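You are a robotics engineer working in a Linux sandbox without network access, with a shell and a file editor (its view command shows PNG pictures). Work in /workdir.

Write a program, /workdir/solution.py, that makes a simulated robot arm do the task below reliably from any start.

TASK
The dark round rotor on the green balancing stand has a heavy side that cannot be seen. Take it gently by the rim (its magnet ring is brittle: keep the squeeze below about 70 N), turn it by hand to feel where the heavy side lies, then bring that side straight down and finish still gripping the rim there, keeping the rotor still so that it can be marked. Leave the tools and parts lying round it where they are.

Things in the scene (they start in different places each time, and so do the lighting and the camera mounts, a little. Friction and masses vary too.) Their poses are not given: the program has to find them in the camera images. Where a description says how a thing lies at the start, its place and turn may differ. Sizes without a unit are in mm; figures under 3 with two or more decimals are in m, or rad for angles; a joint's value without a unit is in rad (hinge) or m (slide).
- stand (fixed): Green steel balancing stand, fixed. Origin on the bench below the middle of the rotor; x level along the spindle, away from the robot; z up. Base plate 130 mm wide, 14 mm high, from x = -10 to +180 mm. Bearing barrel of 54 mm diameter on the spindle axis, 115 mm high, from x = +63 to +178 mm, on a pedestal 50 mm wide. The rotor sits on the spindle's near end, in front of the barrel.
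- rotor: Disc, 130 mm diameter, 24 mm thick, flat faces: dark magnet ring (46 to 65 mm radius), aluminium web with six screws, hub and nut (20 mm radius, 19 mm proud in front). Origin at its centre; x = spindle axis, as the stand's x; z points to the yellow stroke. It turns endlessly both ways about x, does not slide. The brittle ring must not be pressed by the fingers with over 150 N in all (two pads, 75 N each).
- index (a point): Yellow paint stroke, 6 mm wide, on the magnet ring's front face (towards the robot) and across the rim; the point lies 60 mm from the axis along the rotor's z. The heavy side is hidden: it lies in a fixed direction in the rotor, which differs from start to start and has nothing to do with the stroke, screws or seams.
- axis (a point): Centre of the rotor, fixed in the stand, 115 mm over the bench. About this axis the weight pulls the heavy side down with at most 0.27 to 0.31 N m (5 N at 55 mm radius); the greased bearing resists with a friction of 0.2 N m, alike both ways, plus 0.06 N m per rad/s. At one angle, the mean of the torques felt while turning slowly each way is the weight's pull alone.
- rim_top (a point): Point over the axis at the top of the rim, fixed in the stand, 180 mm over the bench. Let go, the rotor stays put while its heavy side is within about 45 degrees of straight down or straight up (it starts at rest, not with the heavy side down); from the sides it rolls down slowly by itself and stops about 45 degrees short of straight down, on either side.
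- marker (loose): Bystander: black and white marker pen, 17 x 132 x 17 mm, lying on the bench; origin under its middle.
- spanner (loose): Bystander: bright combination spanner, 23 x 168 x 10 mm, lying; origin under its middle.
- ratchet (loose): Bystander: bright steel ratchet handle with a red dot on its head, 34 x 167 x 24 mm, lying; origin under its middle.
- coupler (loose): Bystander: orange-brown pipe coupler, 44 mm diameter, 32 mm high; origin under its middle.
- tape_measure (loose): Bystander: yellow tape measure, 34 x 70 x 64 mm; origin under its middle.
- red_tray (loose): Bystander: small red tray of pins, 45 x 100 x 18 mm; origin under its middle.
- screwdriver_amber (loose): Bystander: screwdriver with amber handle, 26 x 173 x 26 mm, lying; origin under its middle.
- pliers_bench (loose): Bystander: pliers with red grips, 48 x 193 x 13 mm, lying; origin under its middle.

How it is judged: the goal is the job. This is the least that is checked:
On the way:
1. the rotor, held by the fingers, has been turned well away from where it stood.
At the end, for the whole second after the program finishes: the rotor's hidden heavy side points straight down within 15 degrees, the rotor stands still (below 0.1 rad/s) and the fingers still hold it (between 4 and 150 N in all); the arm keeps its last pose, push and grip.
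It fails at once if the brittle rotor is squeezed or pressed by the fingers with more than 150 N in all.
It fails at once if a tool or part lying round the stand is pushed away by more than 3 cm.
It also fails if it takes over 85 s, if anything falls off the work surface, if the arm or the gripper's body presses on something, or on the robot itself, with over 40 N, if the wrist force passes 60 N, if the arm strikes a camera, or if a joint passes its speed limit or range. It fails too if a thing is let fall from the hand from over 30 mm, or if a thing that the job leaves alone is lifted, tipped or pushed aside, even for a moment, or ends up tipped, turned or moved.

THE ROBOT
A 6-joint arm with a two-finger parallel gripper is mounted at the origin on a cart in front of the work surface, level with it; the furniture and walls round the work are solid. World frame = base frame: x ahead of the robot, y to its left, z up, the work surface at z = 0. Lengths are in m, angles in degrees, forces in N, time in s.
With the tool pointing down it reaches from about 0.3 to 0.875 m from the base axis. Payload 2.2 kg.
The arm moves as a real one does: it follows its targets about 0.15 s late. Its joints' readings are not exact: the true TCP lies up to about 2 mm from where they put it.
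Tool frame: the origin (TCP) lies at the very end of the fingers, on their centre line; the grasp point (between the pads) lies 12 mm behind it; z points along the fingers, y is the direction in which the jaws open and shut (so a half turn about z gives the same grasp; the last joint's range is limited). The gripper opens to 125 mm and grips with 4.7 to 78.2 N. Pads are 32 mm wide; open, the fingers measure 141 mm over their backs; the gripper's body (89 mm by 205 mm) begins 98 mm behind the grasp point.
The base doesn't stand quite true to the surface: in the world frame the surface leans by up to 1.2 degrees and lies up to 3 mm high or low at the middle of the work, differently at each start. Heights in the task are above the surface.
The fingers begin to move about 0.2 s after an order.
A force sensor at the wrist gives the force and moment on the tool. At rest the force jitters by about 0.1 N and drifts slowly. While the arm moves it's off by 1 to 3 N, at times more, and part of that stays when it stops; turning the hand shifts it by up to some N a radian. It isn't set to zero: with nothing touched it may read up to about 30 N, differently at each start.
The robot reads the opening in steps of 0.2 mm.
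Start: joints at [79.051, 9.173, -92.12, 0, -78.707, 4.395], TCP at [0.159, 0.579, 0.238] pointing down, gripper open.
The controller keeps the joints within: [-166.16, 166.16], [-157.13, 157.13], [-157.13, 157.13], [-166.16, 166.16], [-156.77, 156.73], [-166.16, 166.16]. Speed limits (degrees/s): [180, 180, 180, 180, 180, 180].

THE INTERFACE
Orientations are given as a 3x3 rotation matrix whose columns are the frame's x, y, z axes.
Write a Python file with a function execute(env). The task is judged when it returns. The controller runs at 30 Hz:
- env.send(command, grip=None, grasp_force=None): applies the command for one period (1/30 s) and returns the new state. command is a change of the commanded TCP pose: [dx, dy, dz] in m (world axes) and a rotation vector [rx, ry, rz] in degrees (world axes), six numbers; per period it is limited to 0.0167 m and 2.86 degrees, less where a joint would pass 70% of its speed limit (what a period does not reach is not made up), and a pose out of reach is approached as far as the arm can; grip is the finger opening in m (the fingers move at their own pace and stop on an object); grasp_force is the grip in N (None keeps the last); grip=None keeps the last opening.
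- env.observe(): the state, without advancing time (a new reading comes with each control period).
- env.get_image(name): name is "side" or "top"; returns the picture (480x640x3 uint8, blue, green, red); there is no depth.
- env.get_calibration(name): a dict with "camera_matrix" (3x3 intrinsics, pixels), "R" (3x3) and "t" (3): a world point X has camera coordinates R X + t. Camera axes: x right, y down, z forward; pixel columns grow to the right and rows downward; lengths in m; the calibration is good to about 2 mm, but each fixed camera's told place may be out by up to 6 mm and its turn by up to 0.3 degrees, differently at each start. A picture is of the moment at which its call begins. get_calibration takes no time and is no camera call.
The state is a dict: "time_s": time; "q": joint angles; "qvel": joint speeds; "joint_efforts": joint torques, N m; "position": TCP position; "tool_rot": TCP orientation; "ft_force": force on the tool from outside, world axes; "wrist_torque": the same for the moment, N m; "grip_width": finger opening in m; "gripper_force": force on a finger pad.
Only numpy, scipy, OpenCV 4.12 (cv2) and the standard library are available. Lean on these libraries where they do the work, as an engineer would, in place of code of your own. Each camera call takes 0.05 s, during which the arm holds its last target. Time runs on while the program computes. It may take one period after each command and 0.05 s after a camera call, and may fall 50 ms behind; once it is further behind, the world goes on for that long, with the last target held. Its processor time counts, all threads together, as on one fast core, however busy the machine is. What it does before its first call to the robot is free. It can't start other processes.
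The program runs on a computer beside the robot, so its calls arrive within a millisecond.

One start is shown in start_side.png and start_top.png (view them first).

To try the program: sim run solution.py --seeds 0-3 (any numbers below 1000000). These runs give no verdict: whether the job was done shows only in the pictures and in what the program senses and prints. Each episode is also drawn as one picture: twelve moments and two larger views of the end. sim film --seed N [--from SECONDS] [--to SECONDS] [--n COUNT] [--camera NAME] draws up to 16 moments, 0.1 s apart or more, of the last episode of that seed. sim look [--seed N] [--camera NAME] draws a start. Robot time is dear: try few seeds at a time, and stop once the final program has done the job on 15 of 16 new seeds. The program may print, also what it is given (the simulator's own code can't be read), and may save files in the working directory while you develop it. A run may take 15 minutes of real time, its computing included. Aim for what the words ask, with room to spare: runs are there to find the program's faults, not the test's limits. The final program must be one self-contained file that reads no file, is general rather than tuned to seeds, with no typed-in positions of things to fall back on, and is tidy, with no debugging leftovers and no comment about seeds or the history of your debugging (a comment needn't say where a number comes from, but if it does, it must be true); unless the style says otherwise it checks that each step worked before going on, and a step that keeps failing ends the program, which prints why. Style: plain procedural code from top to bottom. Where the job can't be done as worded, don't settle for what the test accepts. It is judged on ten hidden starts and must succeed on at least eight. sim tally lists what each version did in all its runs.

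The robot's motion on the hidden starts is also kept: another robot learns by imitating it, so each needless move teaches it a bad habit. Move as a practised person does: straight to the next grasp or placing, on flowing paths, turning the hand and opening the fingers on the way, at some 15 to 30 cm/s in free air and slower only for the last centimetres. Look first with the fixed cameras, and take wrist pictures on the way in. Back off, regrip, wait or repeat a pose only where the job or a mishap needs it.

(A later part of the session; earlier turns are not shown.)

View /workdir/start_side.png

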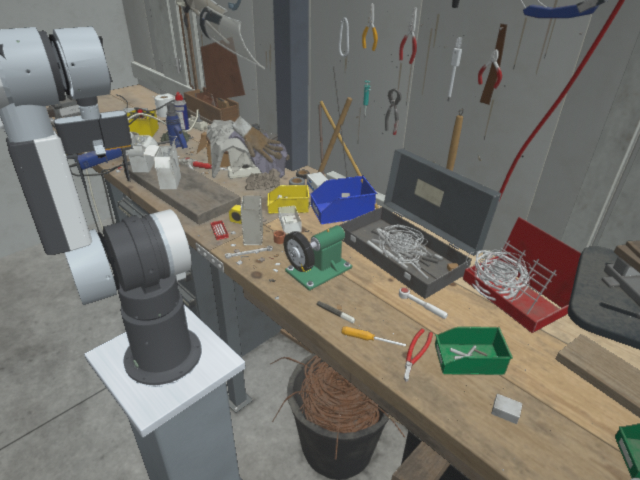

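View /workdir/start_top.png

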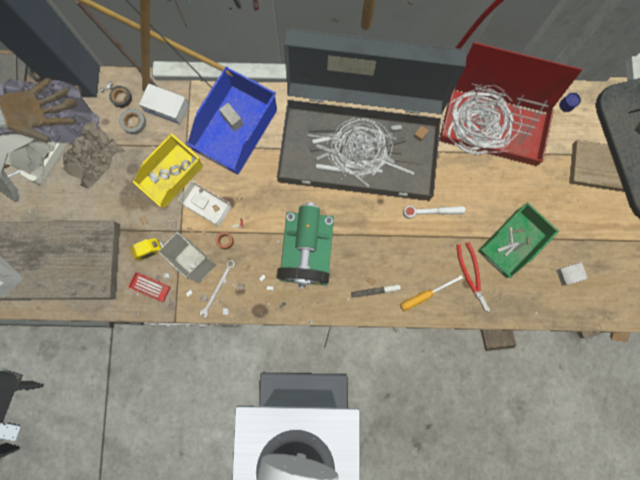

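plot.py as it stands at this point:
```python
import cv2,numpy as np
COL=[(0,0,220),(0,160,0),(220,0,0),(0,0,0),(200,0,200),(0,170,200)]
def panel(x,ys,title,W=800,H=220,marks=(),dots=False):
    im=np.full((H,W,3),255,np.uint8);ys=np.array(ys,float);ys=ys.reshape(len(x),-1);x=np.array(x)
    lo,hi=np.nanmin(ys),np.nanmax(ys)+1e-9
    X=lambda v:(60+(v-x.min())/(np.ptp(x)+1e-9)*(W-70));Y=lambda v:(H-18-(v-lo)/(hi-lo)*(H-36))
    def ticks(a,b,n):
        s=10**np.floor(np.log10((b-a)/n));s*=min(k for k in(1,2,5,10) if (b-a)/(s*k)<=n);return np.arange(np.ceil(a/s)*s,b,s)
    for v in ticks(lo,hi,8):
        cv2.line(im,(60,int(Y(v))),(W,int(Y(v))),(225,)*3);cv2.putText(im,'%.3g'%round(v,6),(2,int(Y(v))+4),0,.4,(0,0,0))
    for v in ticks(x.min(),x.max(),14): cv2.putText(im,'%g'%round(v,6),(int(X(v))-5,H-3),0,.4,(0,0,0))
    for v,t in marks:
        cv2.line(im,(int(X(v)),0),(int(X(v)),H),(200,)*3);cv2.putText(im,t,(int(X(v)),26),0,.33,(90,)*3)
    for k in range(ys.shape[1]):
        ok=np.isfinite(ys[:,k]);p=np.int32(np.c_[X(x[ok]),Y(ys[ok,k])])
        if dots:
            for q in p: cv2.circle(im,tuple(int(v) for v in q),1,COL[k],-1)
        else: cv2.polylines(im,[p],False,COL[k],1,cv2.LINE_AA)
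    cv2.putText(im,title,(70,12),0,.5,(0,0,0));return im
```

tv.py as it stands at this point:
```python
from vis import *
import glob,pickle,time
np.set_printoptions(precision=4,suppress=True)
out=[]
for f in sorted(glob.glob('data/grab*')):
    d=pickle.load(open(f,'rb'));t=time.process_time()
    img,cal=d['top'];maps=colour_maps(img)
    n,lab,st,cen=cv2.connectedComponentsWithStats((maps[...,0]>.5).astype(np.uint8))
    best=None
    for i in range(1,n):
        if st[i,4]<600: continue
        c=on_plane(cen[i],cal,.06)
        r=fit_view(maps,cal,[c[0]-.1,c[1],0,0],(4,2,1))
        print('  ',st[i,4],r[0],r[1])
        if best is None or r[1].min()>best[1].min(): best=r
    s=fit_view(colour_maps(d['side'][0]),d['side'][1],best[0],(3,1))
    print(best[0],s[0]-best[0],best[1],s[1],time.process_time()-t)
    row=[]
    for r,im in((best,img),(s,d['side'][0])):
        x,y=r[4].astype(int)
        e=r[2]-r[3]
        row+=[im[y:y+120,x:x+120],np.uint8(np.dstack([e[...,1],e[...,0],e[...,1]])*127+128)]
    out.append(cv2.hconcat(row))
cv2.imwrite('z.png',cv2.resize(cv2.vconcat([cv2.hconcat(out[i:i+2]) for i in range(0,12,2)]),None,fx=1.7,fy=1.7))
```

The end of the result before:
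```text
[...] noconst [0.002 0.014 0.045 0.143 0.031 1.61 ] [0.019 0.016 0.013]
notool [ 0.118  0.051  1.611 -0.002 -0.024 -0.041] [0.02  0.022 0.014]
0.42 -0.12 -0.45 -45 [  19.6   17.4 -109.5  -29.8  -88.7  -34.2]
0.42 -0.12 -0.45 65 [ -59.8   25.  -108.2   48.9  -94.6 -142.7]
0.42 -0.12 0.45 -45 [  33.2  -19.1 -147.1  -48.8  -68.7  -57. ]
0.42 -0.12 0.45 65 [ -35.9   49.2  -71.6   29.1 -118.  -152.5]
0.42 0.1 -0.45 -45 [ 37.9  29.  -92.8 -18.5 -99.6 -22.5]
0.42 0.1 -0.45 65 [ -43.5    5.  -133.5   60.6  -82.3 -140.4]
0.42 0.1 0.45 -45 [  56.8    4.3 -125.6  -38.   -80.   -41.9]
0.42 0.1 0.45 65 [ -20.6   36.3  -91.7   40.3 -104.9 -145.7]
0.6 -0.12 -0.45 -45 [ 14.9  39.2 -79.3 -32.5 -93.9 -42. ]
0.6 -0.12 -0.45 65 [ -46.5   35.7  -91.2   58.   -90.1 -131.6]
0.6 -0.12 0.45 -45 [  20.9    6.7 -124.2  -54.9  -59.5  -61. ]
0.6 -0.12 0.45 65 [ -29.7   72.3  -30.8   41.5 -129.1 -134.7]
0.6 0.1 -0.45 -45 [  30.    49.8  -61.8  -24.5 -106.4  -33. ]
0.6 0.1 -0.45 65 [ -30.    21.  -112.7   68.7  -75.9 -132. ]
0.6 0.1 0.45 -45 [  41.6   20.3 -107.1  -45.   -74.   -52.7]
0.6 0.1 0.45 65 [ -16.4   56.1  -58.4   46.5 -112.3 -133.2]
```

```bash
cd /workdir; cat > a9.py <<'E'
exec(open('a2.py').read().split('cols=[]')[0])
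from scipy.optimize import least_squares
cols=[]
for f in sorted(glob.glob('data/e1_*')):
    d=pickle.load(open(f,'rb'));L=d['log'];g=lambda k:np.array([l[k] for l in L])
    t=g('time_s');tag=g('tag')
    R=g('tool_rot');F=g('ft_force');M=g('wrist_torque');P=g('position')
    free=t<t[tag=='close'][0]
    AF=np.array([np.c_[r,np.eye(3)] for r in R])
    AM=np.array([np.c_[r,skew([0,0,1])@r,np.eye(3)] for r in R])
    def fit(A,Y):
        c=np.linalg.lstsq(A[free].reshape(-1,A.shape[2]),Y[free].ravel(),rcond=None)[0];return Y-A@c
    F=fit(AF,F);M=fit(AM,M);gr=g('gripper_force')>10
    ax=d['ax'];B=np.column_stack([ax,np.cross([0,0,1],ax),[0,0,1]])
    G=(P-.010*R[:,:,2]-d['C'])@B
    r=least_squares(lambda x:np.linalg.norm(G[gr,1:]-x[:2],axis=1)-x[2],[0,0,.05]).x
    C=d['C']+B[:,1:]@r[:2]
    pa=np.arctan2(-(G[:,1]-r[0]),G[:,2]-r[1]);w=np.gradient(pa,t)
    s=gr&(abs(w)>.1)
    y=(M+np.cross(P-C,F))@ax;lev=np.cross(R[:,:,2],F)@ax;Fz=(F*R[:,:,2]).sum(1)
    A=np.c_[lev,np.sin(pa),np.cos(pa),-np.sign(w),Fz]
    for n in(4,5):
        x=np.linalg.lstsq(A[s,:n],(y+.06*w)[s],rcond=None)[0];print(x,'W',np.hypot(*x[1:3]),'phi',np.degrees(np.arctan2(-x[2],-x[1])))
    # moment regressed the other way round, smoothed, to avoid noise dilution
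    As=uf(A,9,axis=0);ys=uf(y+.06*w,9);s2=uf(s*1.,9)>.99
    x=np.linalg.lstsq(As[s2],ys[s2],rcond=None)[0];print(' sm',x,'W',np.hypot(*x[1:3]),'phi',np.degrees(np.arctan2(-x[2],-x[1])))
    cols.append(panel(np.degrees(pa[s2]),np.c_[ys-x[0]*As[:,0],As[:,1:4]@x[1:4]][s2],'tau',H=500,dots=True))
cv2.imwrite('z.png',cv2.hconcat(cols))
E
python3 a9.py
```

View /workdir/z.png

```text
[0.243 0.314 0.068 0.095] W 0.32102612660446644 phi -167.7267635829925
[ 0.241  0.317  0.072  0.09  -0.002] W 0.3253917771779356 phi -167.29089344141056
 sm [0.259 0.284 0.032 0.157 0.001] W 0.2853574145267472 phi -173.56041744595746
[0.238 0.069 0.032 0.218] W 0.0758512504693536 phi -155.4318778988615
[0.239 0.102 0.028 0.218 0.002] W 0.10531868321974494 phi -164.82322050892415
 sm [0.247 0.151 0.015 0.226 0.002] W 0.1520633297970136 phi -174.47957000774343
```

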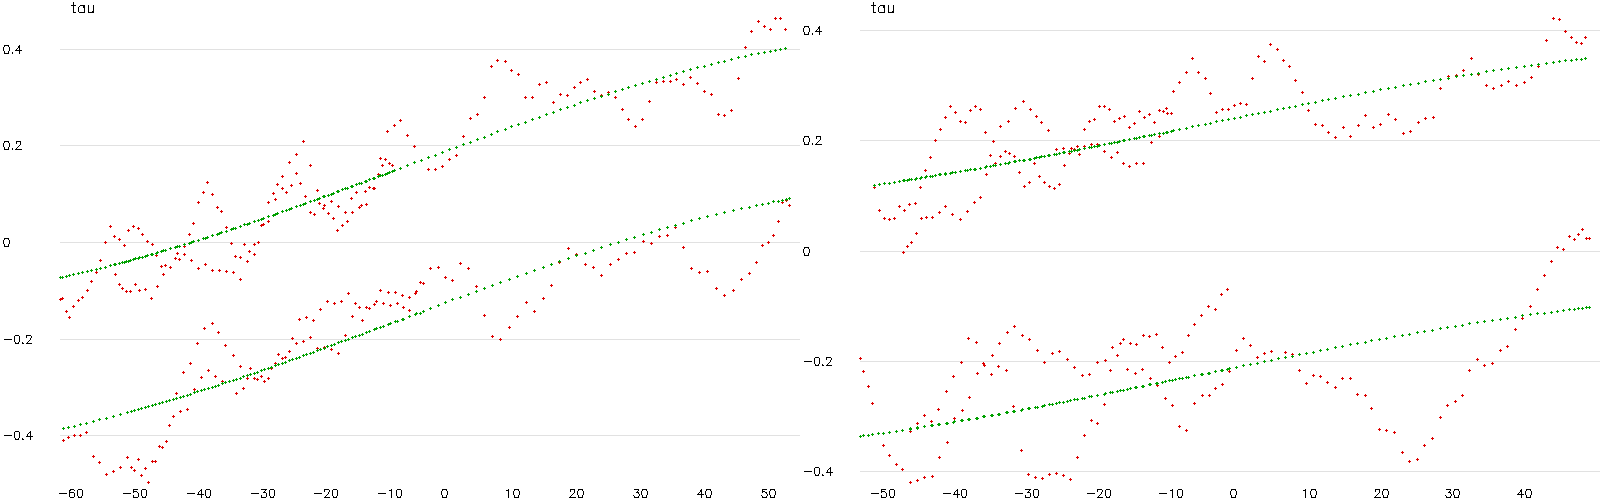

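```bash
cd /workdir; python3 - <<'E'
s=open('a9.py').read().split("    A=np.c_[lev")[0]
s+='''
    tl=lambda v:np.einsum('nij,ni->nj',R,v);Ft,Mt=tl(F),tl(M);u=tl(C-P)
    for free_ in(0,1):
      def res(x):
        tau=-x[2]*np.sin(x[1]+pa)-x[3]*np.sign(w)-.06*w
        return np.r_[((Mt[:,1]+(u[:,0]+x[4])*Ft[:,2]-tau)/(x[0]+u[:,2])-Ft[:,0])[s]/1.06,(x[2]-.29)/(.012+free_),(x[3]-.2)/(.01+free_),x[4]/.002]
      r=least_squares(res,[.27,3.1,.29,.2,0]);print(r.x,np.degrees(r.x[1]),np.sqrt(np.diag(np.linalg.inv(r.jac.T@r.jac))),r.fun.std())
    cols.append(panel(t[s],uf(r.fun[:-3],5),'res',H=400,dots=True))
cv2.imwrite('z.png',cv2.hconcat(cols))
'''
exec(s)
E
```

```text
[ 0.266  3.189  0.288  0.198 -0.001] 182.72834007576645 [0.004 0.077 0.011 0.01  0.002] 0.4298070235973391
[ 0.262  3.216  0.279  0.175 -0.   ] 184.26434460150355 [0.01  0.112 0.039 0.045 0.002] 0.4279622917190199
[ 0.262  3.146  0.289  0.206 -0.002] 180.24848399011225 [0.005 0.081 0.012 0.009 0.001] 0.43374350705988257
[ 0.257  3.167  0.236  0.222 -0.001] 181.43897248881783 [0.01  0.108 0.087 0.018 0.002] 0.42810344822987895
```

```bash
cd /workdir; cat > solution.py <<'E'
"""Feel for the heavy side of the rotor, turn it straight down and hold it there.

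The rotor is wider than the jaws open, so the hand pinches the rim across its two faces and
swings about the spindle. Angles about the spindle are in rad and positive about the stand's x:
"tilt" is the hand's angle from straight above, "heavy" the heavy side's from straight below.
"""
import cv2
import numpy as np
from scipy.linalg import solve_triangular
from scipy.ndimage import gaussian_filter1d
from scipy.optimize import least_squares
from scipy.spatial.transform import Rotation

DEG = np.pi / 180
DT = 1 / 30
UP = np.array([0.0, 0.0, 1.0])

# Robot
START_TCP = np.array([0.159, 0.579, 0.238])  # commanded at the start; the real arm sags below it
SENSOR_BEHIND_TCP = 0.264
PAD_BEHIND_TCP = 0.011
FORCE_LIMIT = 35.0

# Rotor
AXIS_HEIGHT = 0.115
THICKNESS = 0.024
WEIGHT_TORQUE = 0.29
BEARING_FRICTION = 0.2
BEARING_DRAG = 0.06
ROLL_LIMIT = np.arcsin(BEARING_FRICTION / WEIGHT_TORQUE)
ANGLES = np.arange(-180, 180) * DEG  # grid for the belief about the heavy side

# Handling
TIP_RADIUS = 0.043  # puts the pads on the magnet ring
PAD_RADIUS = TIP_RADIUS + PAD_BEHIND_TCP
OPENING = 0.056
TOUCH_FORCE = 8.0
GRIP_FORCE = 30.0
TILT_MIN, TILT_MAX = -45 * DEG, 65 * DEG  # there is taller clutter on the left
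TRAVEL_SPEED = 0.28
SWING_RATE, TURN_RATE, FEEL_RATE = 55 * DEG, 27 * DEG, 10 * DEG
FEEL_SPAN = 15 * DEG
MAX_DOUBT = 6 * DEG


# ---------------------------------------------------------------- finding the stand

def box(x0, x1, half_width, z0, z1):
    return np.array([[x, y, z] for x in (x0, x1) for y in (-half_width, half_width) for z in (z0, z1)])


def cylinder(x0, x1, radius):
    return np.array([[x, radius * np.cos(a), AXIS_HEIGHT + radius * np.sin(a)]
                     for x in (x0, x1) for a in ANGLES[::12]])


GREEN, DARK, METAL = (255, 0), (0, 255), (0, 0)
STAND_PARTS = [  # convex parts in the stand's frame, far to near
    (box(-0.010, 0.180, 0.065, 0.0, 0.014), GREEN),
    (box(0.071, 0.169, 0.025, 0.014, 0.100), GREEN),
    (cylinder(0.067, 0.174, 0.027), GREEN),
    (cylinder(0.063, 0.067, 0.024), METAL),
    (cylinder(0.012, 0.063, 0.010), METAL),
    (cylinder(-0.012, 0.012, 0.065), DARK),
    (cylinder(-0.012, -0.012, 0.046), METAL),
]
STAND_MIDDLE = np.array([0.07, 0.0, 0.07])
PATCH = 110


def project(points, cal):
    p = (points @ cal["R"].T + cal["t"]) @ cal["camera_matrix"].T
    return p[..., :2] / p[..., 2:]


def camera_place(cal):
    return -cal["R"].T @ cal["t"]


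def place(points, pose):
    """Points of the stand in the world, for a pose (x, y, yaw) on the bench."""
    c, s = np.cos(pose[2]), np.sin(pose[2])
    return points @ np.array([[c, s, 0], [-s, c, 0], [0, 0, 1]]) + [pose[0], pose[1], 0]


def greenness(image):
    b, g, r = cv2.split(image.astype(np.float32))
    return np.clip(((g - r) / (g + 10) - 0.03) / 0.15, 0, 1) * np.clip((g - b) / (g + 10) / 0.06, 0, 1)


def draw_stand(pose, cal, corner):
    """The green and the dark parts of the stand as they would show in a patch of the picture."""
    fine = 3
    canvas = np.zeros((PATCH * fine, PATCH * fine, 2), np.uint8)
    for points, colour in STAND_PARTS:
        pixels = (project(place(points, pose), cal) - corner + 0.5) * fine - 0.5
        cv2.fillConvexPoly(canvas, cv2.convexHull(np.round(pixels * 16).astype(np.int32)), colour, shift=4)
    return cv2.resize(canvas, (PATCH, PATCH), interpolation=cv2.INTER_AREA) / np.float32(255)


def fit_stand(image, cal, pose, blurs):
    """Fit the stand's pose to one picture. Returns it with the share of the model that matches."""
    corner = np.round(project(place(STAND_MIDDLE, pose), cal)) - PATCH // 2
    patch = cv2.getRectSubPix(image, (PATCH, PATCH), tuple(corner + (PATCH - 1) / 2))
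    green, value = greenness(patch), patch.max(axis=2).astype(np.float32)
    dark = np.clip((0.8 - value / np.median(value)) / 0.2, 0, 1) * (1 - green)
    seen = np.dstack([green, dark])
    for blur in blurs:
        def misfit(p):
            return cv2.GaussianBlur(draw_stand(p, cal, corner) - seen, (0, 0), blur).ravel()

        def slopes(p):
            steps = np.diag([0.001, 0.001, 0.01]) * blur
            return np.column_stack([(misfit(p + d) - misfit(p - d)) / (2 * d.sum()) for d in steps])

        pose = least_squares(misfit, pose, slopes, method="lm", x_scale=[1, 1, 10], max_nfev=8, ftol=1e-3).x
    model = draw_stand(pose, cal, corner)
    return pose, np.min((model * seen).sum(axis=(0, 1)) / ((model * model).sum(axis=(0, 1)) + 1))


def find_rotor(env):
    """The rotor's centre and the spindle's direction, from the two fixed cameras."""
    top_cal, side_cal = env.get_calibration("top"), env.get_calibration("side")
    eye = camera_place(top_cal)
    for _ in range(3):
        top, side = env.get_image("top"), env.get_image("side")
        _, _, stats, middles = cv2.connectedComponentsWithStats((greenness(top) > 0.5).astype(np.uint8))
        fits = []
        for middle in middles[1:][stats[1:, cv2.CC_STAT_AREA] > 600]:
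            ray = top_cal["R"].T @ np.linalg.solve(top_cal["camera_matrix"], [*middle, 1])
            spot = eye + ray * (STAND_MIDDLE[2] - eye[2]) / ray[2]
            fits.append(fit_stand(top, top_cal, np.array([spot[0] - 0.09, spot[1], 0.0]), (4, 2, 1)))
        pose, match = max(fits, key=lambda fit: fit[1], default=(None, 0))
        if match > 0.55:
            break
    else:
        raise RuntimeError("the stand and its rotor cannot be found in the top picture")

    # Each view fixes the stand across its line of sight, and the bench fixes its height.
    views = [(pose, top_cal)]
    side_pose, match = fit_stand(side, side_cal, pose, (3, 1))
    if match > 0.5:
        views.append((side_pose, side_cal))
    weight = 3 * np.outer(UP, UP)
    total = weight @ STAND_MIDDLE
    for view_pose, cal in views:
        point = place(STAND_MIDDLE, view_pose)
        sight = point - camera_place(cal)
        across = np.eye(3) - np.outer(sight, sight) / (sight @ sight)
        weight, total = weight + across, total + across @ point
    shift = np.linalg.solve(weight, total) - place(STAND_MIDDLE, pose)
    return place(AXIS_HEIGHT * UP, pose) + shift, np.array([np.cos(pose[2]), np.sin(pose[2]), 0.0])


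# ---------------------------------------------------------------- the wrist sensor

def idle_terms(rot):
    """What the untouched sensor reads is linear in 15 unknowns: offsets of force and moment
    fixed in the tool and in the world, and the moment of the hand's weight."""
    terms = np.zeros((6, 15))
    terms[:3, :6] = terms[3:, 6:12] = np.hstack([rot, np.eye(3)])
    terms[3:, 12:] = np.cross(UP, rot.T).T
    return terms


IDLE_SPREAD = np.array([10.0] * 6 + [0.3] * 6 + [0.15, 0.15, 3.0])


def force_variance(speed):
    """Variance that one force reading counts with in a mean; it grows with the TCP's speed."""
    return 3.7 * (0.12 + 0.4 * np.minimum(speed / 0.02, 1) + 1.2 * speed) ** 2 + 0.1


def reading(state):
    return np.r_[state["ft_force"], state["wrist_torque"]]


def learn_idle(arm):
    """Add the newest reading, taken with nothing touched, to the fit of the idle reading."""
    before, state = arm["log"][-2:]
    speed = np.linalg.norm(state["position"] - before["position"]) / DT
    terms = idle_terms(state["tool_rot"])
    weighted = terms.T / np.repeat([force_variance(speed), 0.004], 3)
    arm["idle_weight"] += weighted @ terms
    arm["idle_total"] += weighted @ reading(state)
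    arm["idle"] = np.linalg.solve(arm["idle_weight"], arm["idle_total"])


def contact_wrench(arm, state):
    return reading(state) - idle_terms(state["tool_rot"]) @ arm["idle"]


# ---------------------------------------------------------------- moving

def start_arm(env):
    state = env.observe()
    arm = {"env": env, "log": [state, state], "position": START_TCP,
           "rot": hand_upright(state["tool_rot"][:, 1]),
           "idle_weight": np.diag(IDLE_SPREAD ** -2), "idle_total": np.zeros(15)}
    learn_idle(arm)
    return arm


def hand_upright(jaw_direction):
    jaws = jaw_direction * [1, 1, 0] / np.linalg.norm(jaw_direction[:2])
    return Rotation.from_matrix(np.column_stack([np.cross(UP, jaws), jaws, -UP]))


def send(arm, position, rot, free, **fingers):
    """Command a pose for one period. `free` says that the hand should be touching nothing."""
    command = np.r_[position - arm["position"], (rot * arm["rot"].inv()).as_rotvec(degrees=True)]
    state = arm["env"].send(command, **fingers)
    arm["position"], arm["rot"] = position, rot
    arm["log"].append(state)
    force = np.linalg.norm(contact_wrench(arm, state)[:3])
    if force > (FORCE_LIMIT / 2 if free else FORCE_LIMIT):
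        raise RuntimeError(f"the hand met an unexpected force of {force:.0f} N")
    if free:
        learn_idle(arm)
    return state


def ease(duration, ramp):
    """Progress from 0 to 1, one value a period: an even pace with soft ends."""
    t = np.arange(1, max(2, round(duration / DT)) + 1) * DT
    pace = np.sin(np.pi / 2 * np.minimum(np.minimum(t, t[-1] + DT - t) / ramp, 1)) ** 2
    return np.cumsum(pace) / pace.sum()


def rim_pose(rim):
    rot = rim["upright"] * Rotation.from_rotvec([0, rim["tilt"], 0])
    return rim["centre"] + rim["give"] - rot.apply([0, 0, TIP_RADIUS]), rot


def approach(arm, rim):
    """Travel to the rim, leaning the hand on the way, and run on radially to straddle it."""
    start, start_rot = arm["position"], arm["rot"]
    goal, goal_rot = rim_pose(rim)
    entry = goal_rot.apply([0, 0, 0.075])
    travel = goal - entry - start
    lean = (goal_rot * start_rot.inv()).as_rotvec()
    across, inward = ease(np.linalg.norm(travel) / TRAVEL_SPEED + 0.7, 0.7), ease(1.4, 0.7)
    overlap = round(0.7 / DT)
    across, inward = (np.r_[across, np.ones(len(inward) - overlap)],
                      np.r_[np.zeros(len(across) - overlap), inward])
    for a, b in zip(across, inward):
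        state = send(arm, start + a * travel + b * entry, Rotation.from_rotvec(a * lean) * start_rot, True,
                     grip=OPENING)
    if np.linalg.norm(state["position"] - goal) > 0.012:
        raise RuntimeError("the hand did not reach the rim")


def follow_rim(arm, rim, free, **fingers):
    """One period on the circle about the spindle. In contact the circle yields to every load
    that the pads bear besides the push along the rim that turns the rotor."""
    if free:
        rim["give"], rim["load"] = 0.9 * rim["give"], np.zeros(3)
    else:
        state = arm["log"][-1]
        rot = state["tool_rot"]
        force, moment = contact_wrench(arm, state).reshape(2, 3) @ rot
        moment = moment - (SENSOR_BEHIND_TCP - PAD_BEHIND_TCP) * np.cross([0, 0, 1], force)
        rim["load"] += 0.35 * (rot @ [moment[1] / PAD_RADIUS, force[1], force[2]] - rim["load"])
        rim["centre"] = rim["centre"] + 0.0006 * DT * rim["load"]
        rim["give"] = 0.0001 * rim["load"]
        rim["upright"] = Rotation.from_rotvec(0.02 * DT * rot @ (moment * [1, 0, 1])) * rim["upright"]
    return send(arm, *rim_pose(rim), free, **fingers)


def swing(arm, rim, goal, rate, free=False, slow_within=0.0):
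    """Swing the hand to a tilt, at the feeling pace over the last `slow_within` of the way."""
    goal = np.clip(goal, TILT_MIN, TILT_MAX)
    acceleration, speed = 2.2 * max(rate, TURN_RATE), 0.0
    while (left := abs(goal - rim["tilt"])) > 1e-6:
        speed = min(rate, speed + acceleration * DT, np.sqrt(2 * acceleration * left),
                    np.sqrt(FEEL_RATE ** 2 + 2 * acceleration * max(left - slow_within, 0)))
        rim["tilt"] += np.sign(goal - rim["tilt"]) * min(speed * DT, left)
        state = follow_rim(arm, rim, free)
        if not free and not holding(state):
            raise RuntimeError("the rim slipped out of the fingers")


def holding(state):
    return abs(state["grip_width"] - THICKNESS) < 0.003 and state["gripper_force"] > TOUCH_FORCE / 2


def take_rim(arm, rim):
    """Close lightly while the hand centres itself on the rotor, then firm up the grip."""
    for _ in range(2):
        state = arm["log"][-1]
        for step in range(90):
            free = state["grip_width"] > THICKNESS + 0.014 and state["gripper_force"] < 0.1
            state = follow_rim(arm, rim, free, grip=max(OPENING - 0.045 * DT * step, 0.0),
                               grasp_force=TOUCH_FORCE)
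            if holding(state):
                for force in np.linspace(TOUCH_FORCE, GRIP_FORCE, 8):
                    follow_rim(arm, rim, False, grip=0.0, grasp_force=force)
                rim["held_from"] = len(arm["log"])
                return
        let_go(arm, rim)
    raise RuntimeError("the fingers do not close on the rim")


def let_go(arm, rim):
    for _ in range(45):
        if send(arm, *rim_pose(rim), False, grip=OPENING)["grip_width"] > OPENING - 0.002:
            return
    raise RuntimeError("the fingers do not open")


# ---------------------------------------------------------------- feeling for the heavy side

def wrap(angle):
    return (angle + np.pi) % (2 * np.pi) - np.pi


def pad_track(rim, states):
    """The spindle's place and the rotor's turn, from the circle that the pads have travelled.
    Unlike the hand's own tilt, this stays true if the pads twist on the faces."""
    pads = np.array([s["position"] - PAD_BEHIND_TCP * s["tool_rot"][:, 2] for s in states])
    local = rim["upright"].inv().apply(pads - rim["spindle"])

    def misfit(p):
        return np.r_[(np.hypot(local[:, 0] - p[0], local[:, 2] - p[1]) - p[2]) / 0.001, p[:2] / rim["spindle_doubt"]]

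    x, z, _ = least_squares(misfit, [0, 0, PAD_RADIUS]).x
    angle = np.arctan2(x - local[:, 0], z - local[:, 2])
    return rim["spindle"] + rim["upright"].apply([x, local[:, 1].mean(), z]), angle - angle[0]


def feel(arm, rim, prior):
    """Weigh a belief about where the heavy side lay when the rim was taken against the torques
    felt since. Returns the belief about where it lies now."""
    states = arm["log"][rim["held_from"]:]
    spindle, turned = pad_track(rim, states)
    axis = rim["upright"].apply([0, 1, 0])
    rate = np.gradient(gaussian_filter1d(turned, 1.5, mode="nearest"), [s["time_s"] for s in states])
    moving = np.abs(rate) > 0.4 * FEEL_RATE
    if moving.sum() < 30:
        raise RuntimeError("the rotor does not turn with the hand")

    # Torque about the spindle, and how errors of the idle reading and of the levers would enter it.
    torque, idle_effect, tool_force = [], [], []
    for state in states:
        rot, wrench = state["tool_rot"], contact_wrench(arm, state)
        lever = state["position"] - SENSOR_BEHIND_TCP * rot[:, 2] - spindle
        about_axis = np.r_[np.cross(axis, lever), axis]
        torque.append(about_axis @ wrench)
        idle_effect.append(about_axis @ idle_terms(rot))
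        tool_force.append(wrench[:3] @ rot)
    torque = np.array(torque) + BEARING_FRICTION * np.sign(rate) + BEARING_DRAG * rate
    variance = force_variance(np.abs(rate) * TIP_RADIUS) * (SENSOR_BEHIND_TCP + TIP_RADIUS) ** 2
    errors = np.column_stack([np.array(idle_effect) @ np.linalg.cholesky(np.linalg.inv(arm["idle_weight"])),
                              np.array(tool_force) * [0.003, 0, 0.0015], 0.025 * np.sign(rate)])[moving]
    root = np.linalg.cholesky(np.diag(variance[moving]) + errors @ errors.T)

    # What is left is the weight's pull, -WEIGHT_TORQUE * sin(heavy + turned).
    columns = np.column_stack([torque, np.cos(turned), np.sin(turned)])[moving]
    columns = solve_triangular(root, columns, lower=True)
    misfit = np.array([np.sum((columns @ [np.ones(len(ANGLES)), w * np.sin(ANGLES), w * np.cos(ANGLES)]) ** 2, axis=0)
                       for w in WEIGHT_TORQUE + np.array([-0.015, 0, 0.015])])
    belief = prior * np.exp((misfit.min() - misfit) / 2).sum(axis=0)
    return np.roll(belief / belief.sum(), round(turned[-1] / DEG))


def best_guess(belief):
    """The mean direction of a belief and its standard deviation."""
    mean = np.angle(belief @ np.exp(1j * ANGLES))
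    return mean, np.sqrt(belief @ wrap(ANGLES - mean) ** 2)


def left_alone(belief):
    """The belief after letting go: from the sides the rotor rolls down until the friction holds it."""
    rolls = np.abs(np.sin(ANGLES)) > np.sin(ROLL_LIMIT)
    rests_at = np.where(rolls, np.sign(ANGLES) * ROLL_LIMIT, ANGLES)
    belief = np.bincount(np.round((rests_at - ANGLES[0]) / DEG).astype(int), belief, len(ANGLES))
    return gaussian_filter1d(belief, 5, mode="wrap") + 1e-7


# ---------------------------------------------------------------- the job

def hold_still(arm, rim):
    """Wait for the arm to catch up and check that the rotor is at rest in the fingers."""
    for step in range(90):
        state = follow_rim(arm, rim, False)
        drift = np.linalg.norm(state["position"] - arm["log"][-6]["position"]) / (5 * DT)
        if step >= 8 and holding(state) and drift / TIP_RADIUS < 0.02:
            return
    raise RuntimeError("the rotor does not come to rest in the fingers")


def bring_heavy_side_down(env):
    centre, axis = find_rotor(env)
    arm = start_arm(env)
    rim = {"spindle": centre, "spindle_doubt": 0.004, "centre": centre, "upright": hand_upright(axis),
           "tilt": TILT_MIN, "give": np.zeros(3), "load": np.zeros(3)}
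    approach(arm, rim)
    take_rim(arm, rim)

    # One long stroke tells roughly where the heavy side is. The rotor stood at rest before it.
    prior = gaussian_filter1d((np.abs(np.sin(ANGLES)) < np.sin(ROLL_LIMIT)) + 1e-7, 4, mode="wrap")
    swing(arm, rim, TILT_MAX, TURN_RATE)
    heavy, doubt = best_guess(feel(arm, rim, prior))

    # If the hand cannot swing far enough to bring it down, carry it towards the bottom and take a new hold.
    regrips = 0
    while not TILT_MIN + FEEL_SPAN / 2 < rim["tilt"] - heavy < TILT_MAX - FEEL_SPAN / 2:
        if regrips == 2:
            raise RuntimeError("the heavy side stays out of the hand's reach")
        regrips += 1
        swing(arm, rim, rim["tilt"] - heavy + np.sign(heavy) * 1.5 * FEEL_SPAN, TURN_RATE)
        spindle, _ = pad_track(rim, arm["log"][rim["held_from"]:])
        let_go_of = len(arm["log"])
        prior = left_alone(feel(arm, rim, prior))
        let_go(arm, rim)
        heavy, doubt = best_guess(prior / prior.sum())
        rim.update(spindle=spindle, spindle_doubt=0.001, centre=spindle, give=rim["centre"] + rim["give"] - spindle)
        swing(arm, rim, (TILT_MIN + TILT_MAX) / 2 + heavy, SWING_RATE, free=True)
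        take_rim(arm, rim)

    # Feel slowly through the bottom and back to it: the bearing's friction cancels between the two ways.
    for _ in range(3):
        swing(arm, rim, rim["tilt"] - heavy - np.copysign(FEEL_SPAN, heavy), TURN_RATE, slow_within=2 * FEEL_SPAN)
        hold_still(arm, rim)
        heavy, doubt = best_guess(feel(arm, rim, prior))
        swing(arm, rim, rim["tilt"] - heavy, FEEL_RATE)
        hold_still(arm, rim)
        heavy, doubt = best_guess(feel(arm, rim, prior))
        if abs(heavy) < 3 * DEG and doubt < MAX_DOUBT:
            return heavy, doubt
    raise RuntimeError(f"the heavy side is still {heavy / DEG:.0f} +- {doubt / DEG:.0f} degrees from straight down")


def execute(env):
    try:
        heavy, doubt = bring_heavy_side_down(env)
    except RuntimeError as reason:
        print(f"Stopped: {reason}.")
    else:
        print(f"Holding the rotor with its heavy side {heavy / DEG:+.1f} +- {doubt / DEG:.1f} degrees from straight down.")
E
cat > tv.py <<'E'
import solution as S,glob,pickle,time,numpy as np
np.set_printoptions(precision=4,suppress=True)
class Env:
    def __init__(s,d): s.d=d
    def get_image(s,n): return s.d[n][0]
    def get_calibration(s,n): return s.d[n][1]
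of=S.fit_stand
def fs(*a):
    r=of(*a);print('   ',r[0],round(r[1],2),end='');return r
S.fit_stand=fs
for f in sorted(glob.glob('data/grab*')):
    t=time.process_time();c,a=S.find_rotor(Env(pickle.load(open(f,'rb'))));print('\n',c,round(time.process_time()-t,2))
E
OMP_NUM_THREADS=1 python3 tv.py
```

```text
    [ 0.4906 -0.5881  0.0164] 0.09    [ 0.4387 -0.0068 -0.1538] 0.87    [ 0.4328 -0.0038 -0.1463] 0.86
 [ 0.436  -0.0048  0.1149] 0.41
    [0.5325 0.086  0.3534] 0.9    [ 0.4871 -0.5806  0.0208] 0.09    [0.5372 0.0728 0.3732] 0.87
 [0.5358 0.0814 0.1144] 0.35
    [ 0.5139 -0.0348 -0.1655] 0.84    [ 0.4884 -0.5951  0.0296] 0.09    [ 0.5157 -0.0338 -0.1628] 0.85
 [ 0.5143 -0.0346  0.1152] 0.33
    [ 0.4912 -0.586   0.017 ] 0.08    [ 0.441  -0.1072 -0.3171] 0.92    [ 0.445  -0.0963 -0.3387] 0.9
 [ 0.4409 -0.1041  0.116 ] 0.3
    [ 0.5103  0.0654 -0.1495] 0.87    [ 0.4839 -0.5847  0.0114] 0.09    [ 0.5129  0.0732 -0.1429] 0.89
 [0.51   0.0677 0.1158] 0.39
    [0.5728 0.0786 0.0707] 0.82    [ 0.4843 -0.5839  0.0145] 0.09    [0.5762 0.0733 0.1019] 0.86
 [0.5744 0.077  0.115 ] 0.34
    [ 0.5378  0.0005 -0.1011] 0.88    [ 0.4918 -0.5912  0.0164] 0.09    [ 0.5539  0.0138 -0.1077] 0.91
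 [0.5415 0.0028 0.1169] 0.36
    [ 0.4955 -0.5908  0.0352] 0.09    [ 0.4587 -0.0052  0.1909] 0.89    [ 0.447  -0.0008  0.2183] 0.87
 [ 0.4532 -0.0014  0.1148] 0.42
    [0.5188 0.0838 0.2267] 0.91    [ 0.4891 -0.595   0.0246] 0.09    [0.5219 0.0822 0.2603] 0.85
 [0.5196 0.0837 0.1152] 0.42
    [ 0.4887 -0.5864  0.0133] 0.09    [ 0.474  -0.017  -0.2079] 0.86    [ 0.4767 -0.0057 -0.2281] 0.9
 [ 0.4733 -0.0139  0.1159] 0.39
    [ 0.4868 -0.0596 -0.377 ] 0.87    [ 0.4808 -0.5886  0.0208] 0.09    [ 0.5021 -0.0496 -0.3881] 0.89
 [ 0.4906 -0.0581  0.1166] 0.42
    [ 0.4886 -0.5851  0.0219] 0.09    [ 0.4648 -0.0517  0.3348] 0.92    [ 0.4688 -0.0416  0.36  ] 0.82
 [ 0.4644 -0.0479  0.1161] 0.42
```

```bash
cd /workdir; python3 - <<'E'
s=open('solution.py').read()
s=s.replace('        let_go_of = len(arm["log"])\n','')
open('solution.py','w').write(s)
E
cat > harness_tail.py <<'E'

# ======== development harness: runs the program unchanged, then finds the true heavy side by letting the rotor roll
import pickle
_execute,_take,_feel,_send,_find=execute,take_rim,feel,send,find_rotor
H=dict(feel=[],pics={},cmd=[])
def take_rim(arm,rim):
    H['arm'],H['rim']=arm,rim;_take(arm,rim)
def feel(arm,rim,prior):
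    b=_feel(arm,rim,prior);H['feel'].append(dict(n=len(arm['log']),rim=dict(rim),prior=prior,belief=b,arm={k:arm[k].copy() for k in('idle','idle_weight')}));return b
def send(arm,position,rot,free,**k):
    H['arm']=arm;H['cmd'].append((position,rot.as_matrix(),free));return _send(arm,position,rot,free,**k)
def find_rotor(env):
    H['found']=_find(env);return H['found']
def execute(env):
    def pic(k): H['pics'][k]={n:env.get_image(n) for n in('top','side')}
    H['cal']={n:env.get_calibration(n) for n in('top','side')};pic('start')
    try:
        _execute(env)
        arm,rim=H['arm'],H['rim'];H['n_end']=len(arm['log'])
        print('t',round(arm['log'][-1]['time_s'],1),'tilt',round(rim['tilt']/DEG),[(round(float(a/DEG),1),round(float(b/DEG),1)) for a,b in(best_guess(f['belief']) for f in H['feel'])])
        for i in range(30): send(arm,arm['position'],arm['rot'],False)
        pic('end')
        def move(tilt,out,T):
            t0,o0=rim['tilt'],H.get('out',0)
            for u in ease(T,.3):
                rim['tilt']=t0+u*(tilt-t0);p,r=rim_pose(rim);send(arm,p-r.apply([0,0,o0+u*(out-o0)]),r,False)
            H['out']=out
        def away(k,wait):
            let_go(arm,rim);move(rim['tilt'],.06,.6);move(-10*DEG,.06,wait);pic(k)
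        away('A',.7)
        for k,a,b in(('B',-10,55),('C',60,-45))[:SIDES]:
            move(a*DEG,.06,.1+abs(a+10)/60);move(a*DEG,0,.6);take_rim(arm,rim);swing(arm,rim,b*DEG,40*DEG);move(rim['tilt'],0,.2);away(k,2.2)
    finally:
        H['log']=H.pop('arm')['log']
        pickle.dump(H,open('/workdir/data/h_%d_%d.pkl'%tuple(np.round(H['found'][0][:2]*1000)),'wb'))
E
mk(){ cat solution.py harness_tail.py > dev.py; echo "SIDES=$1" >> dev.py; }; mk 2; sim run dev.py --seeds 2-3
```

```text
seed 2: ran (41.87 s, 0.07 s of it while the program computed)
  peaks (forces smoothed over 0.04 s; joint_speed as a share of its limit): {'wrist_N': 8.62, 'joint_speed': 0.5}
  printed:
    Holding the rotor with its heavy side +0.8 +- 4.1 degrees from straight down.
    t 20.6 tilt 7 [(-72.5, 20.2), (-72.5, 20.2), (18.0, 4.4), (0.8, 4.1)]
seed 3: ran (41.78 s, 0.12 s of it while the program computed)
  peaks (forces smoothed over 0.04 s; joint_speed as a share of its limit): {'wrist_N': 10.6, 'joint_speed': 0.47}
  printed:
    Holding the rotor with its heavy side +0.2 +- 4.0 degrees from straight down.
    t 20.5 tilt 7 [(-111.8, 35.2), (-111.8, 35.2), (17.7, 4.3), (0.2, 4.0)]
seed 2 drawn, picture: /workdir/pics/film_16_2.png
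seed 3 drawn, picture: /workdir/pics/film_16_3.png
2 run
```

```bash
cd /workdir; cat > truth.py <<'E'
import solution as S,pickle,glob,sys,os,numpy as np,cv2
from scipy.ndimage import gaussian_filter1d as gf
def stroke(H,key):
    c,ax=H['found'];pose=np.array([c[0],c[1],np.arctan2(ax[1],ax[0])])
    if 'pose' not in H:
        H['pose']={n:S.fit_stand(H['pics']['start'][n],H['cal'][n],pose,(3,1,.7))[0] for n in('top','side')}
    A=np.radians(np.arange(360));out={}
    for n in('side','top'):
        im=H['pics'][key][n].astype(np.float32);b,g,r=cv2.split(im);yel=np.clip(np.minimum(g,r)-b*1.6-10,0,None);cal=H['cal'][n];sc=0
        eye=S.camera_place(cal)
        for x,rr in [(-.012,q) for q in(.05,.054,.058)]*(n=='side')+[(q,.065) for q in(-.006,-.002,.002,.006)]:
            loc=np.c_[np.full(360,x),-rr*np.sin(A),.115+rr*np.cos(A)];W=S.place(loc,H['pose'][n]);p=S.project(W,cal).astype(np.float32)
            v=cv2.remap(yel,p[None,:,0],p[None,:,1],cv2.INTER_LINEAR)[0]
            if rr==.065:
                nn=W-S.place(np.array([x,0,.115]),H['pose'][n]);e=eye-W;v=v*((nn*e).sum(1)/.065/np.linalg.norm(e,axis=1)>.45)
            sc=sc+v
        sc=gf(sc,2,mode='wrap');i=sc.argmax();k=np.arange(-9,10);w=np.clip(sc[(i+k)%360]-.3*sc[i],0,None);out[n]=(i+(k*w).sum()/(w.sum()+1e-9),sc[i])
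    return out
wr=lambda a:(a+180)%360-180
if __name__=='__main__':
  rows=[]
  for f in sorted(glob.glob('data/h_*'),key=os.path.getmtime)[-int(sys.argv[1]):]:
    H=pickle.load(open(f,'rb'));a={};row=[]
    for k in ('start','end','A','B','C'):
        if k not in H['pics']: continue
        o=stroke(H,k);n=max(o,key=lambda n:o[n][1]*(1 if n=='side' else .6));a[k]=o[n][0]
        if k in 'ABC': a[k+'q']=(n[0],int(o[n][1]))
        c=np.int32(S.project(H['found'][0],H['cal']['side']));im=cv2.resize(H['pics'][k]['side'][c[1]-32:c[1]+32,c[0]-32:c[0]+32],None,fx=2.5,fy=2.5,interpolation=cv2.INTER_CUBIC)
        cv2.putText(im,'%s %.0f'%(k,a[k]),(2,12),0,.45,(255,255,255));row.append(im)
    rows.append(cv2.hconcat(row+[row[0]*0]*(5-len(row))))
    if 'C' in a:
        half=wr(a['B']-a['C'])/2;down=a['C']+half
    elif 'B' in a: half=43.6;down=a['B']-half
    else: continue
    print(f,'stop angle %.1f  start heavy %.0f  FINAL ERROR %.1f  (end pic %.1f)'%(half,wr(a['start']-down),wr(a['A']-down),wr(a['end']-down)),[a.get(k+'q') for k in 'ABC'])
  if len(rows)>1:
    rows+=[rows[0]*0]*(len(rows)%2);rows=[cv2.hconcat(rows[i:i+2]) for i in range(0,len(rows),2)]
  cv2.imwrite('z2.png',cv2.vconcat(rows))
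E
cat > look.py <<'E'
import solution as S,pickle,glob,sys,os
from plot import *
from scipy.ndimage import uniform_filter1d as uf
np.set_printoptions(precision=3,suppress=True,linewidth=150)
cols=[]
for f in (sorted(glob.glob('data/h_*'),key=os.path.getmtime)[-2:] if len(sys.argv)<2 else sys.argv[1:]):
    H=pickle.load(open(f,'rb'));L=H['log'][2:H['n_end']+30];g=lambda k:np.array([l[k] for l in L]);t=g('time_s');R=g('tool_rot')
    W=np.array([S.contact_wrench(H['feel'][-1]['arm'],s) for s in L]);W1=np.array([S.contact_wrench(H['feel'][0]['arm'],s) for s in L])
    tl=lambda v:np.einsum('nij,ni->nj',R,v);F,M=tl(W[:,:3]),tl(W[:,3:]);Mp=M-.253*np.cross([0,0,1],F)
    rim=H['feel'][-1]['rim'];sp,_=S.pad_track(rim,H['log'][rim['held_from']:H['n_end']]);print((sp-H['found'][0])*1000,rim['upright'].apply([0,1,0])-H['found'][1])
    loc=rim['upright'].inv().apply(g('position')-.011*R[:,:,2]-sp);pa=np.degrees(np.arctan2(-loc[:,0],-loc[:,2]));ax=rim['upright'].apply([0,1,0])
    th=np.degrees(np.arctan2(np.cross([0,0,1],-R[:,:,2])@ax,-R[:,2,2]))
    tau=lambda W:(W[:,3:]+np.cross(g('position')-.264*R[:,:,2]-sp,W[:,:3]))@ax
    near=np.where(np.linalg.norm(loc,axis=1)<.07,1,np.nan)
    b=H['feel'][0]['belief']
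    cols.append(cv2.vconcat([panel(t,F,'F tool'),panel(t,uf(Mp,5,axis=0),'pad moments',H=180),panel(t,uf(np.c_[tau(W),tau(W1)],9,axis=0),'tau final / first baseline'),
      panel(t,np.c_[(pa-th)*near,(np.hypot(loc[:,0],loc[:,2])*1000-54)*near,loc[:,1]*1000*near],'twist, radius, axial',H=180),panel(t,np.c_[th,g('gripper_force'),g('grip_width')*1000],'tilt, grip',H=180),panel(np.degrees(S.ANGLES),np.c_[b,H['feel'][-1]['belief']],'belief',H=140)]))
cv2.imwrite('z.png',cv2.hconcat(cols))
E
python3 truth.py 2; python3 look.py
```

View /workdir/z.png

View /workdir/z2.png

```text
data/h_514_-35.pkl stop angle 42.8  start heavy 146  FINAL ERROR -5.6  (end pic -5.7) [('s', 72), ('s', 69), ('s', 41)]
data/h_441_-104.pkl stop angle 43.6  start heavy -176  FINAL ERROR -3.3  (end pic -3.3) [('s', 313), ('s', 70), ('s', 494)]
[ 2.414  4.641 -2.405] [-0.001 -0.002  0.018]
[-2.214 -5.381 -2.409] [-0.003 -0.01  -0.002]
```

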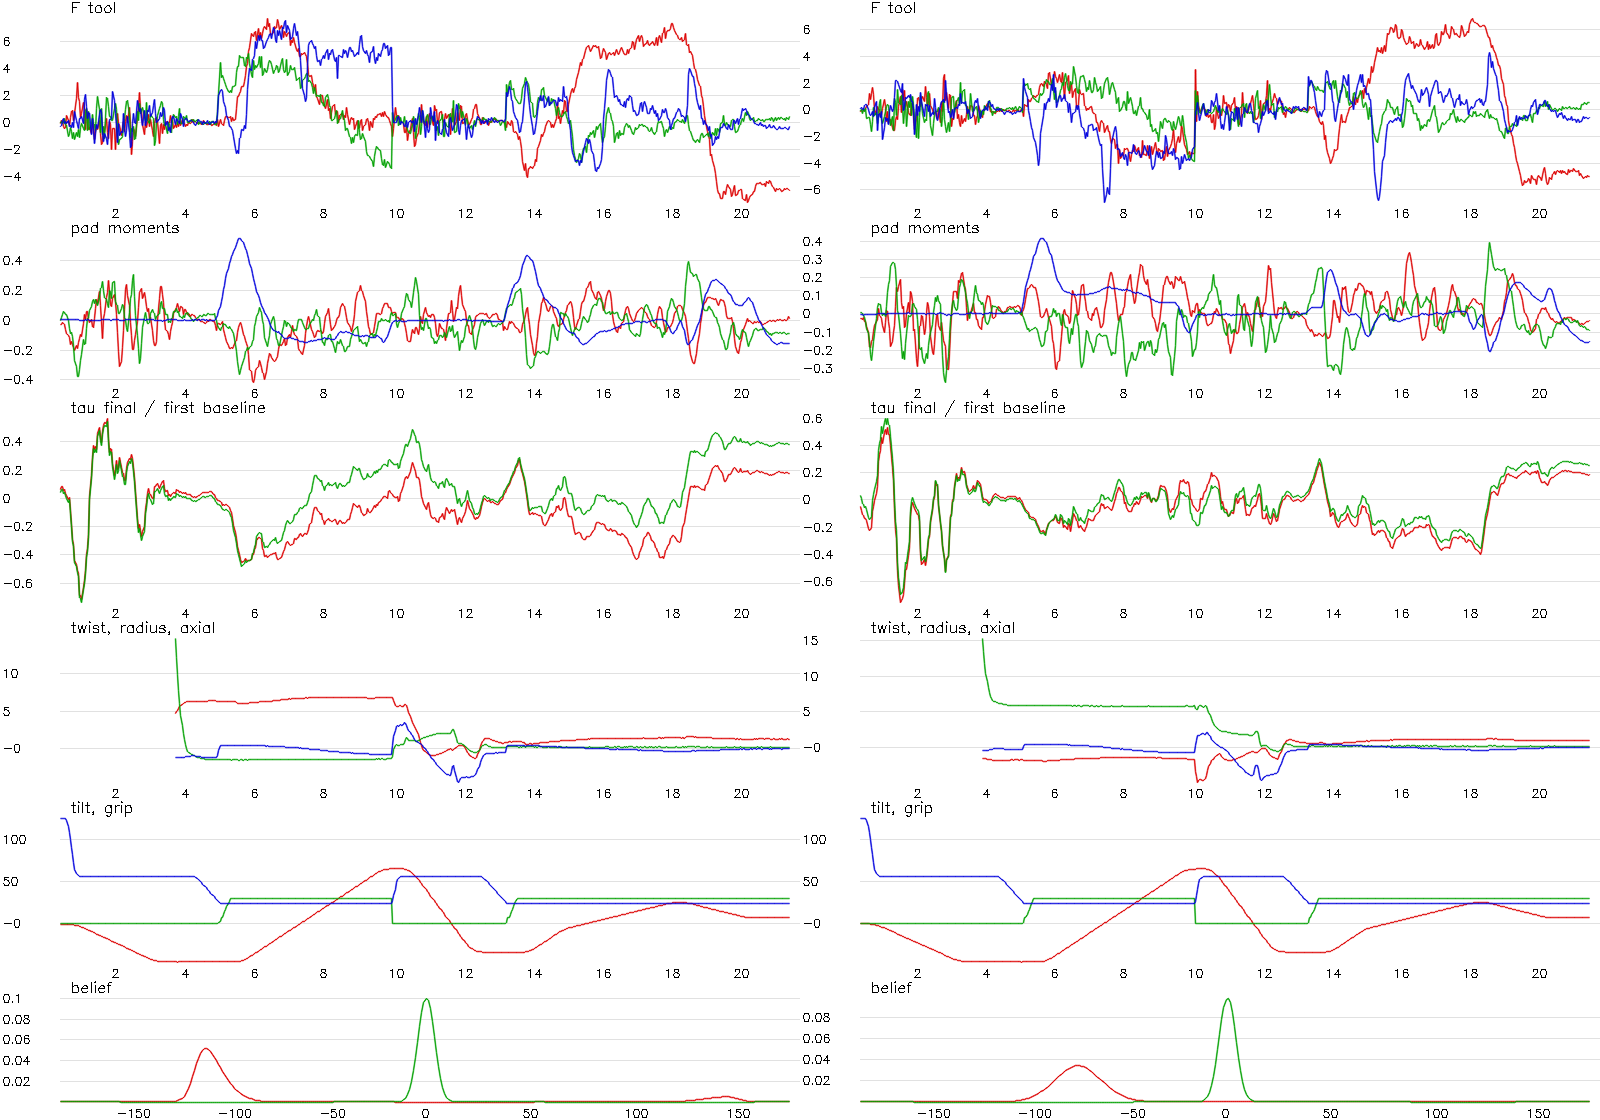

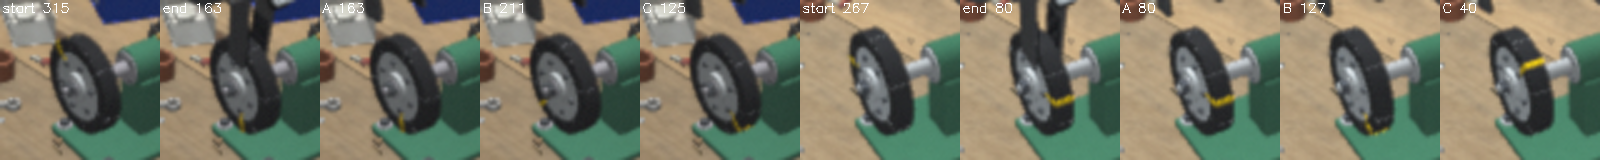

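```bash
cd /workdir; cat > b1.py <<'E'
import solution as S,pickle,glob,sys,os
from plot import *
from scipy.ndimage import uniform_filter1d as uf
from scipy.signal import savgol_filter as sg
np.set_printoptions(precision=3,suppress=True,linewidth=170)
cols=[]
for f in sorted(glob.glob('data/h_*'),key=os.path.getmtime):
    H=pickle.load(open(f,'rb'));L=H['log'][2:];g=lambda k:np.array([l[k] for l in L]);t=g('time_s');R=g('tool_rot');P=g('position')
    free=(g('grip_width')>.05)&(g('gripper_force')<.1);free=uf(free*1.,9)>.99
    Y=np.array([S.reading(s) for s in L]);A=np.array([S.idle_terms(r) for r in R]);v=np.linalg.norm(sg(P,5,2,1,1/30,axis=0),axis=1)
    a=sg(P-.1*R[:,:,2],7,2,2,1/30,axis=0)
    w=1/np.sqrt(S.force_variance(v))
    AF=np.concatenate([A[:,:3,:6],a[:,:,None],sg(P,5,2,1,1/30,axis=0)[:,:,None]],2)
    X=(AF*w[:,None,None])[free].reshape(-1,8);c=np.linalg.lstsq(X,(Y[:,:3]*w[:,None])[free].ravel(),rcond=None)[0];print(c,np.sqrt(np.diag(np.linalg.inv(X.T@X))))
    r=np.where(free[:,None],Y[:,:3]-AF@c,np.nan)
    AM=np.concatenate([A[:,3:,6:],np.cross(R[:,:,2],a)[:,:,None]],2);c=np.linalg.lstsq(AM[free].reshape(-1,10),Y[free,3:].ravel(),rcond=None)[0];print(c)
    rm=np.where(free[:,None],Y[:,3:]-AM@c,np.nan)
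    rest=np.where((v<.004)[:,None],r,np.nan)
    cols.append(cv2.vconcat([panel(t,r,'F res',dots=True),panel(t,rest,'at rest',dots=True),panel(t,rm,'M res',dots=True),panel(t,np.c_[v,np.linalg.norm(a,axis=1)],'v a')]))
    for k in(0,-1):
        F=H['feel'][k];arm=dict(F['arm'],log=H['log'][:F['n']]);b=S.feel(arm,F['rim'],np.ones(360));print(' flat prior',np.degrees(S.best_guess(b)))
        arm=dict(H['feel'][-1]['arm'],log=H['log'][:F['n']]);b=S.feel(arm,F['rim'],np.ones(360));print(' flat prior, late baseline',np.degrees(S.best_guess(b)))
cv2.imwrite('z.png',cv2.hconcat(cols[:2]))
E
python3 b1.py
```

View /workdir/z.png

```text
[ 1.109  0.635 -0.185  2.587 -1.17  -0.354 -1.836 -0.377] [0.086 1.668 0.088 1.641 0.301 0.091 0.135 0.59 ]
[-0.073  0.042  0.031 -0.107 -0.089  0.003 -0.006  0.134  1.591 -0.18 ]
 flat prior [-128.653   28.888]
 flat prior, late baseline [-124.245   11.507]
 flat prior [5.532 6.556]
 flat prior, late baseline [5.532 6.556]
[ -0.421   3.33   -0.804  -3.26   -1.542 -11.265  -1.663  -0.347] [0.086 2.753 0.089 2.614 0.874 0.089 0.139 0.583]
[-0.005 -0.051  0.011  0.03   0.044 -0.032 -0.066  0.111  1.509 -0.179]
 flat prior [-72.534  20.305]
 flat prior, late baseline [-81.214  10.157]
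 flat prior [7.578 6.863]
 flat prior, late baseline [7.578 6.863]
```

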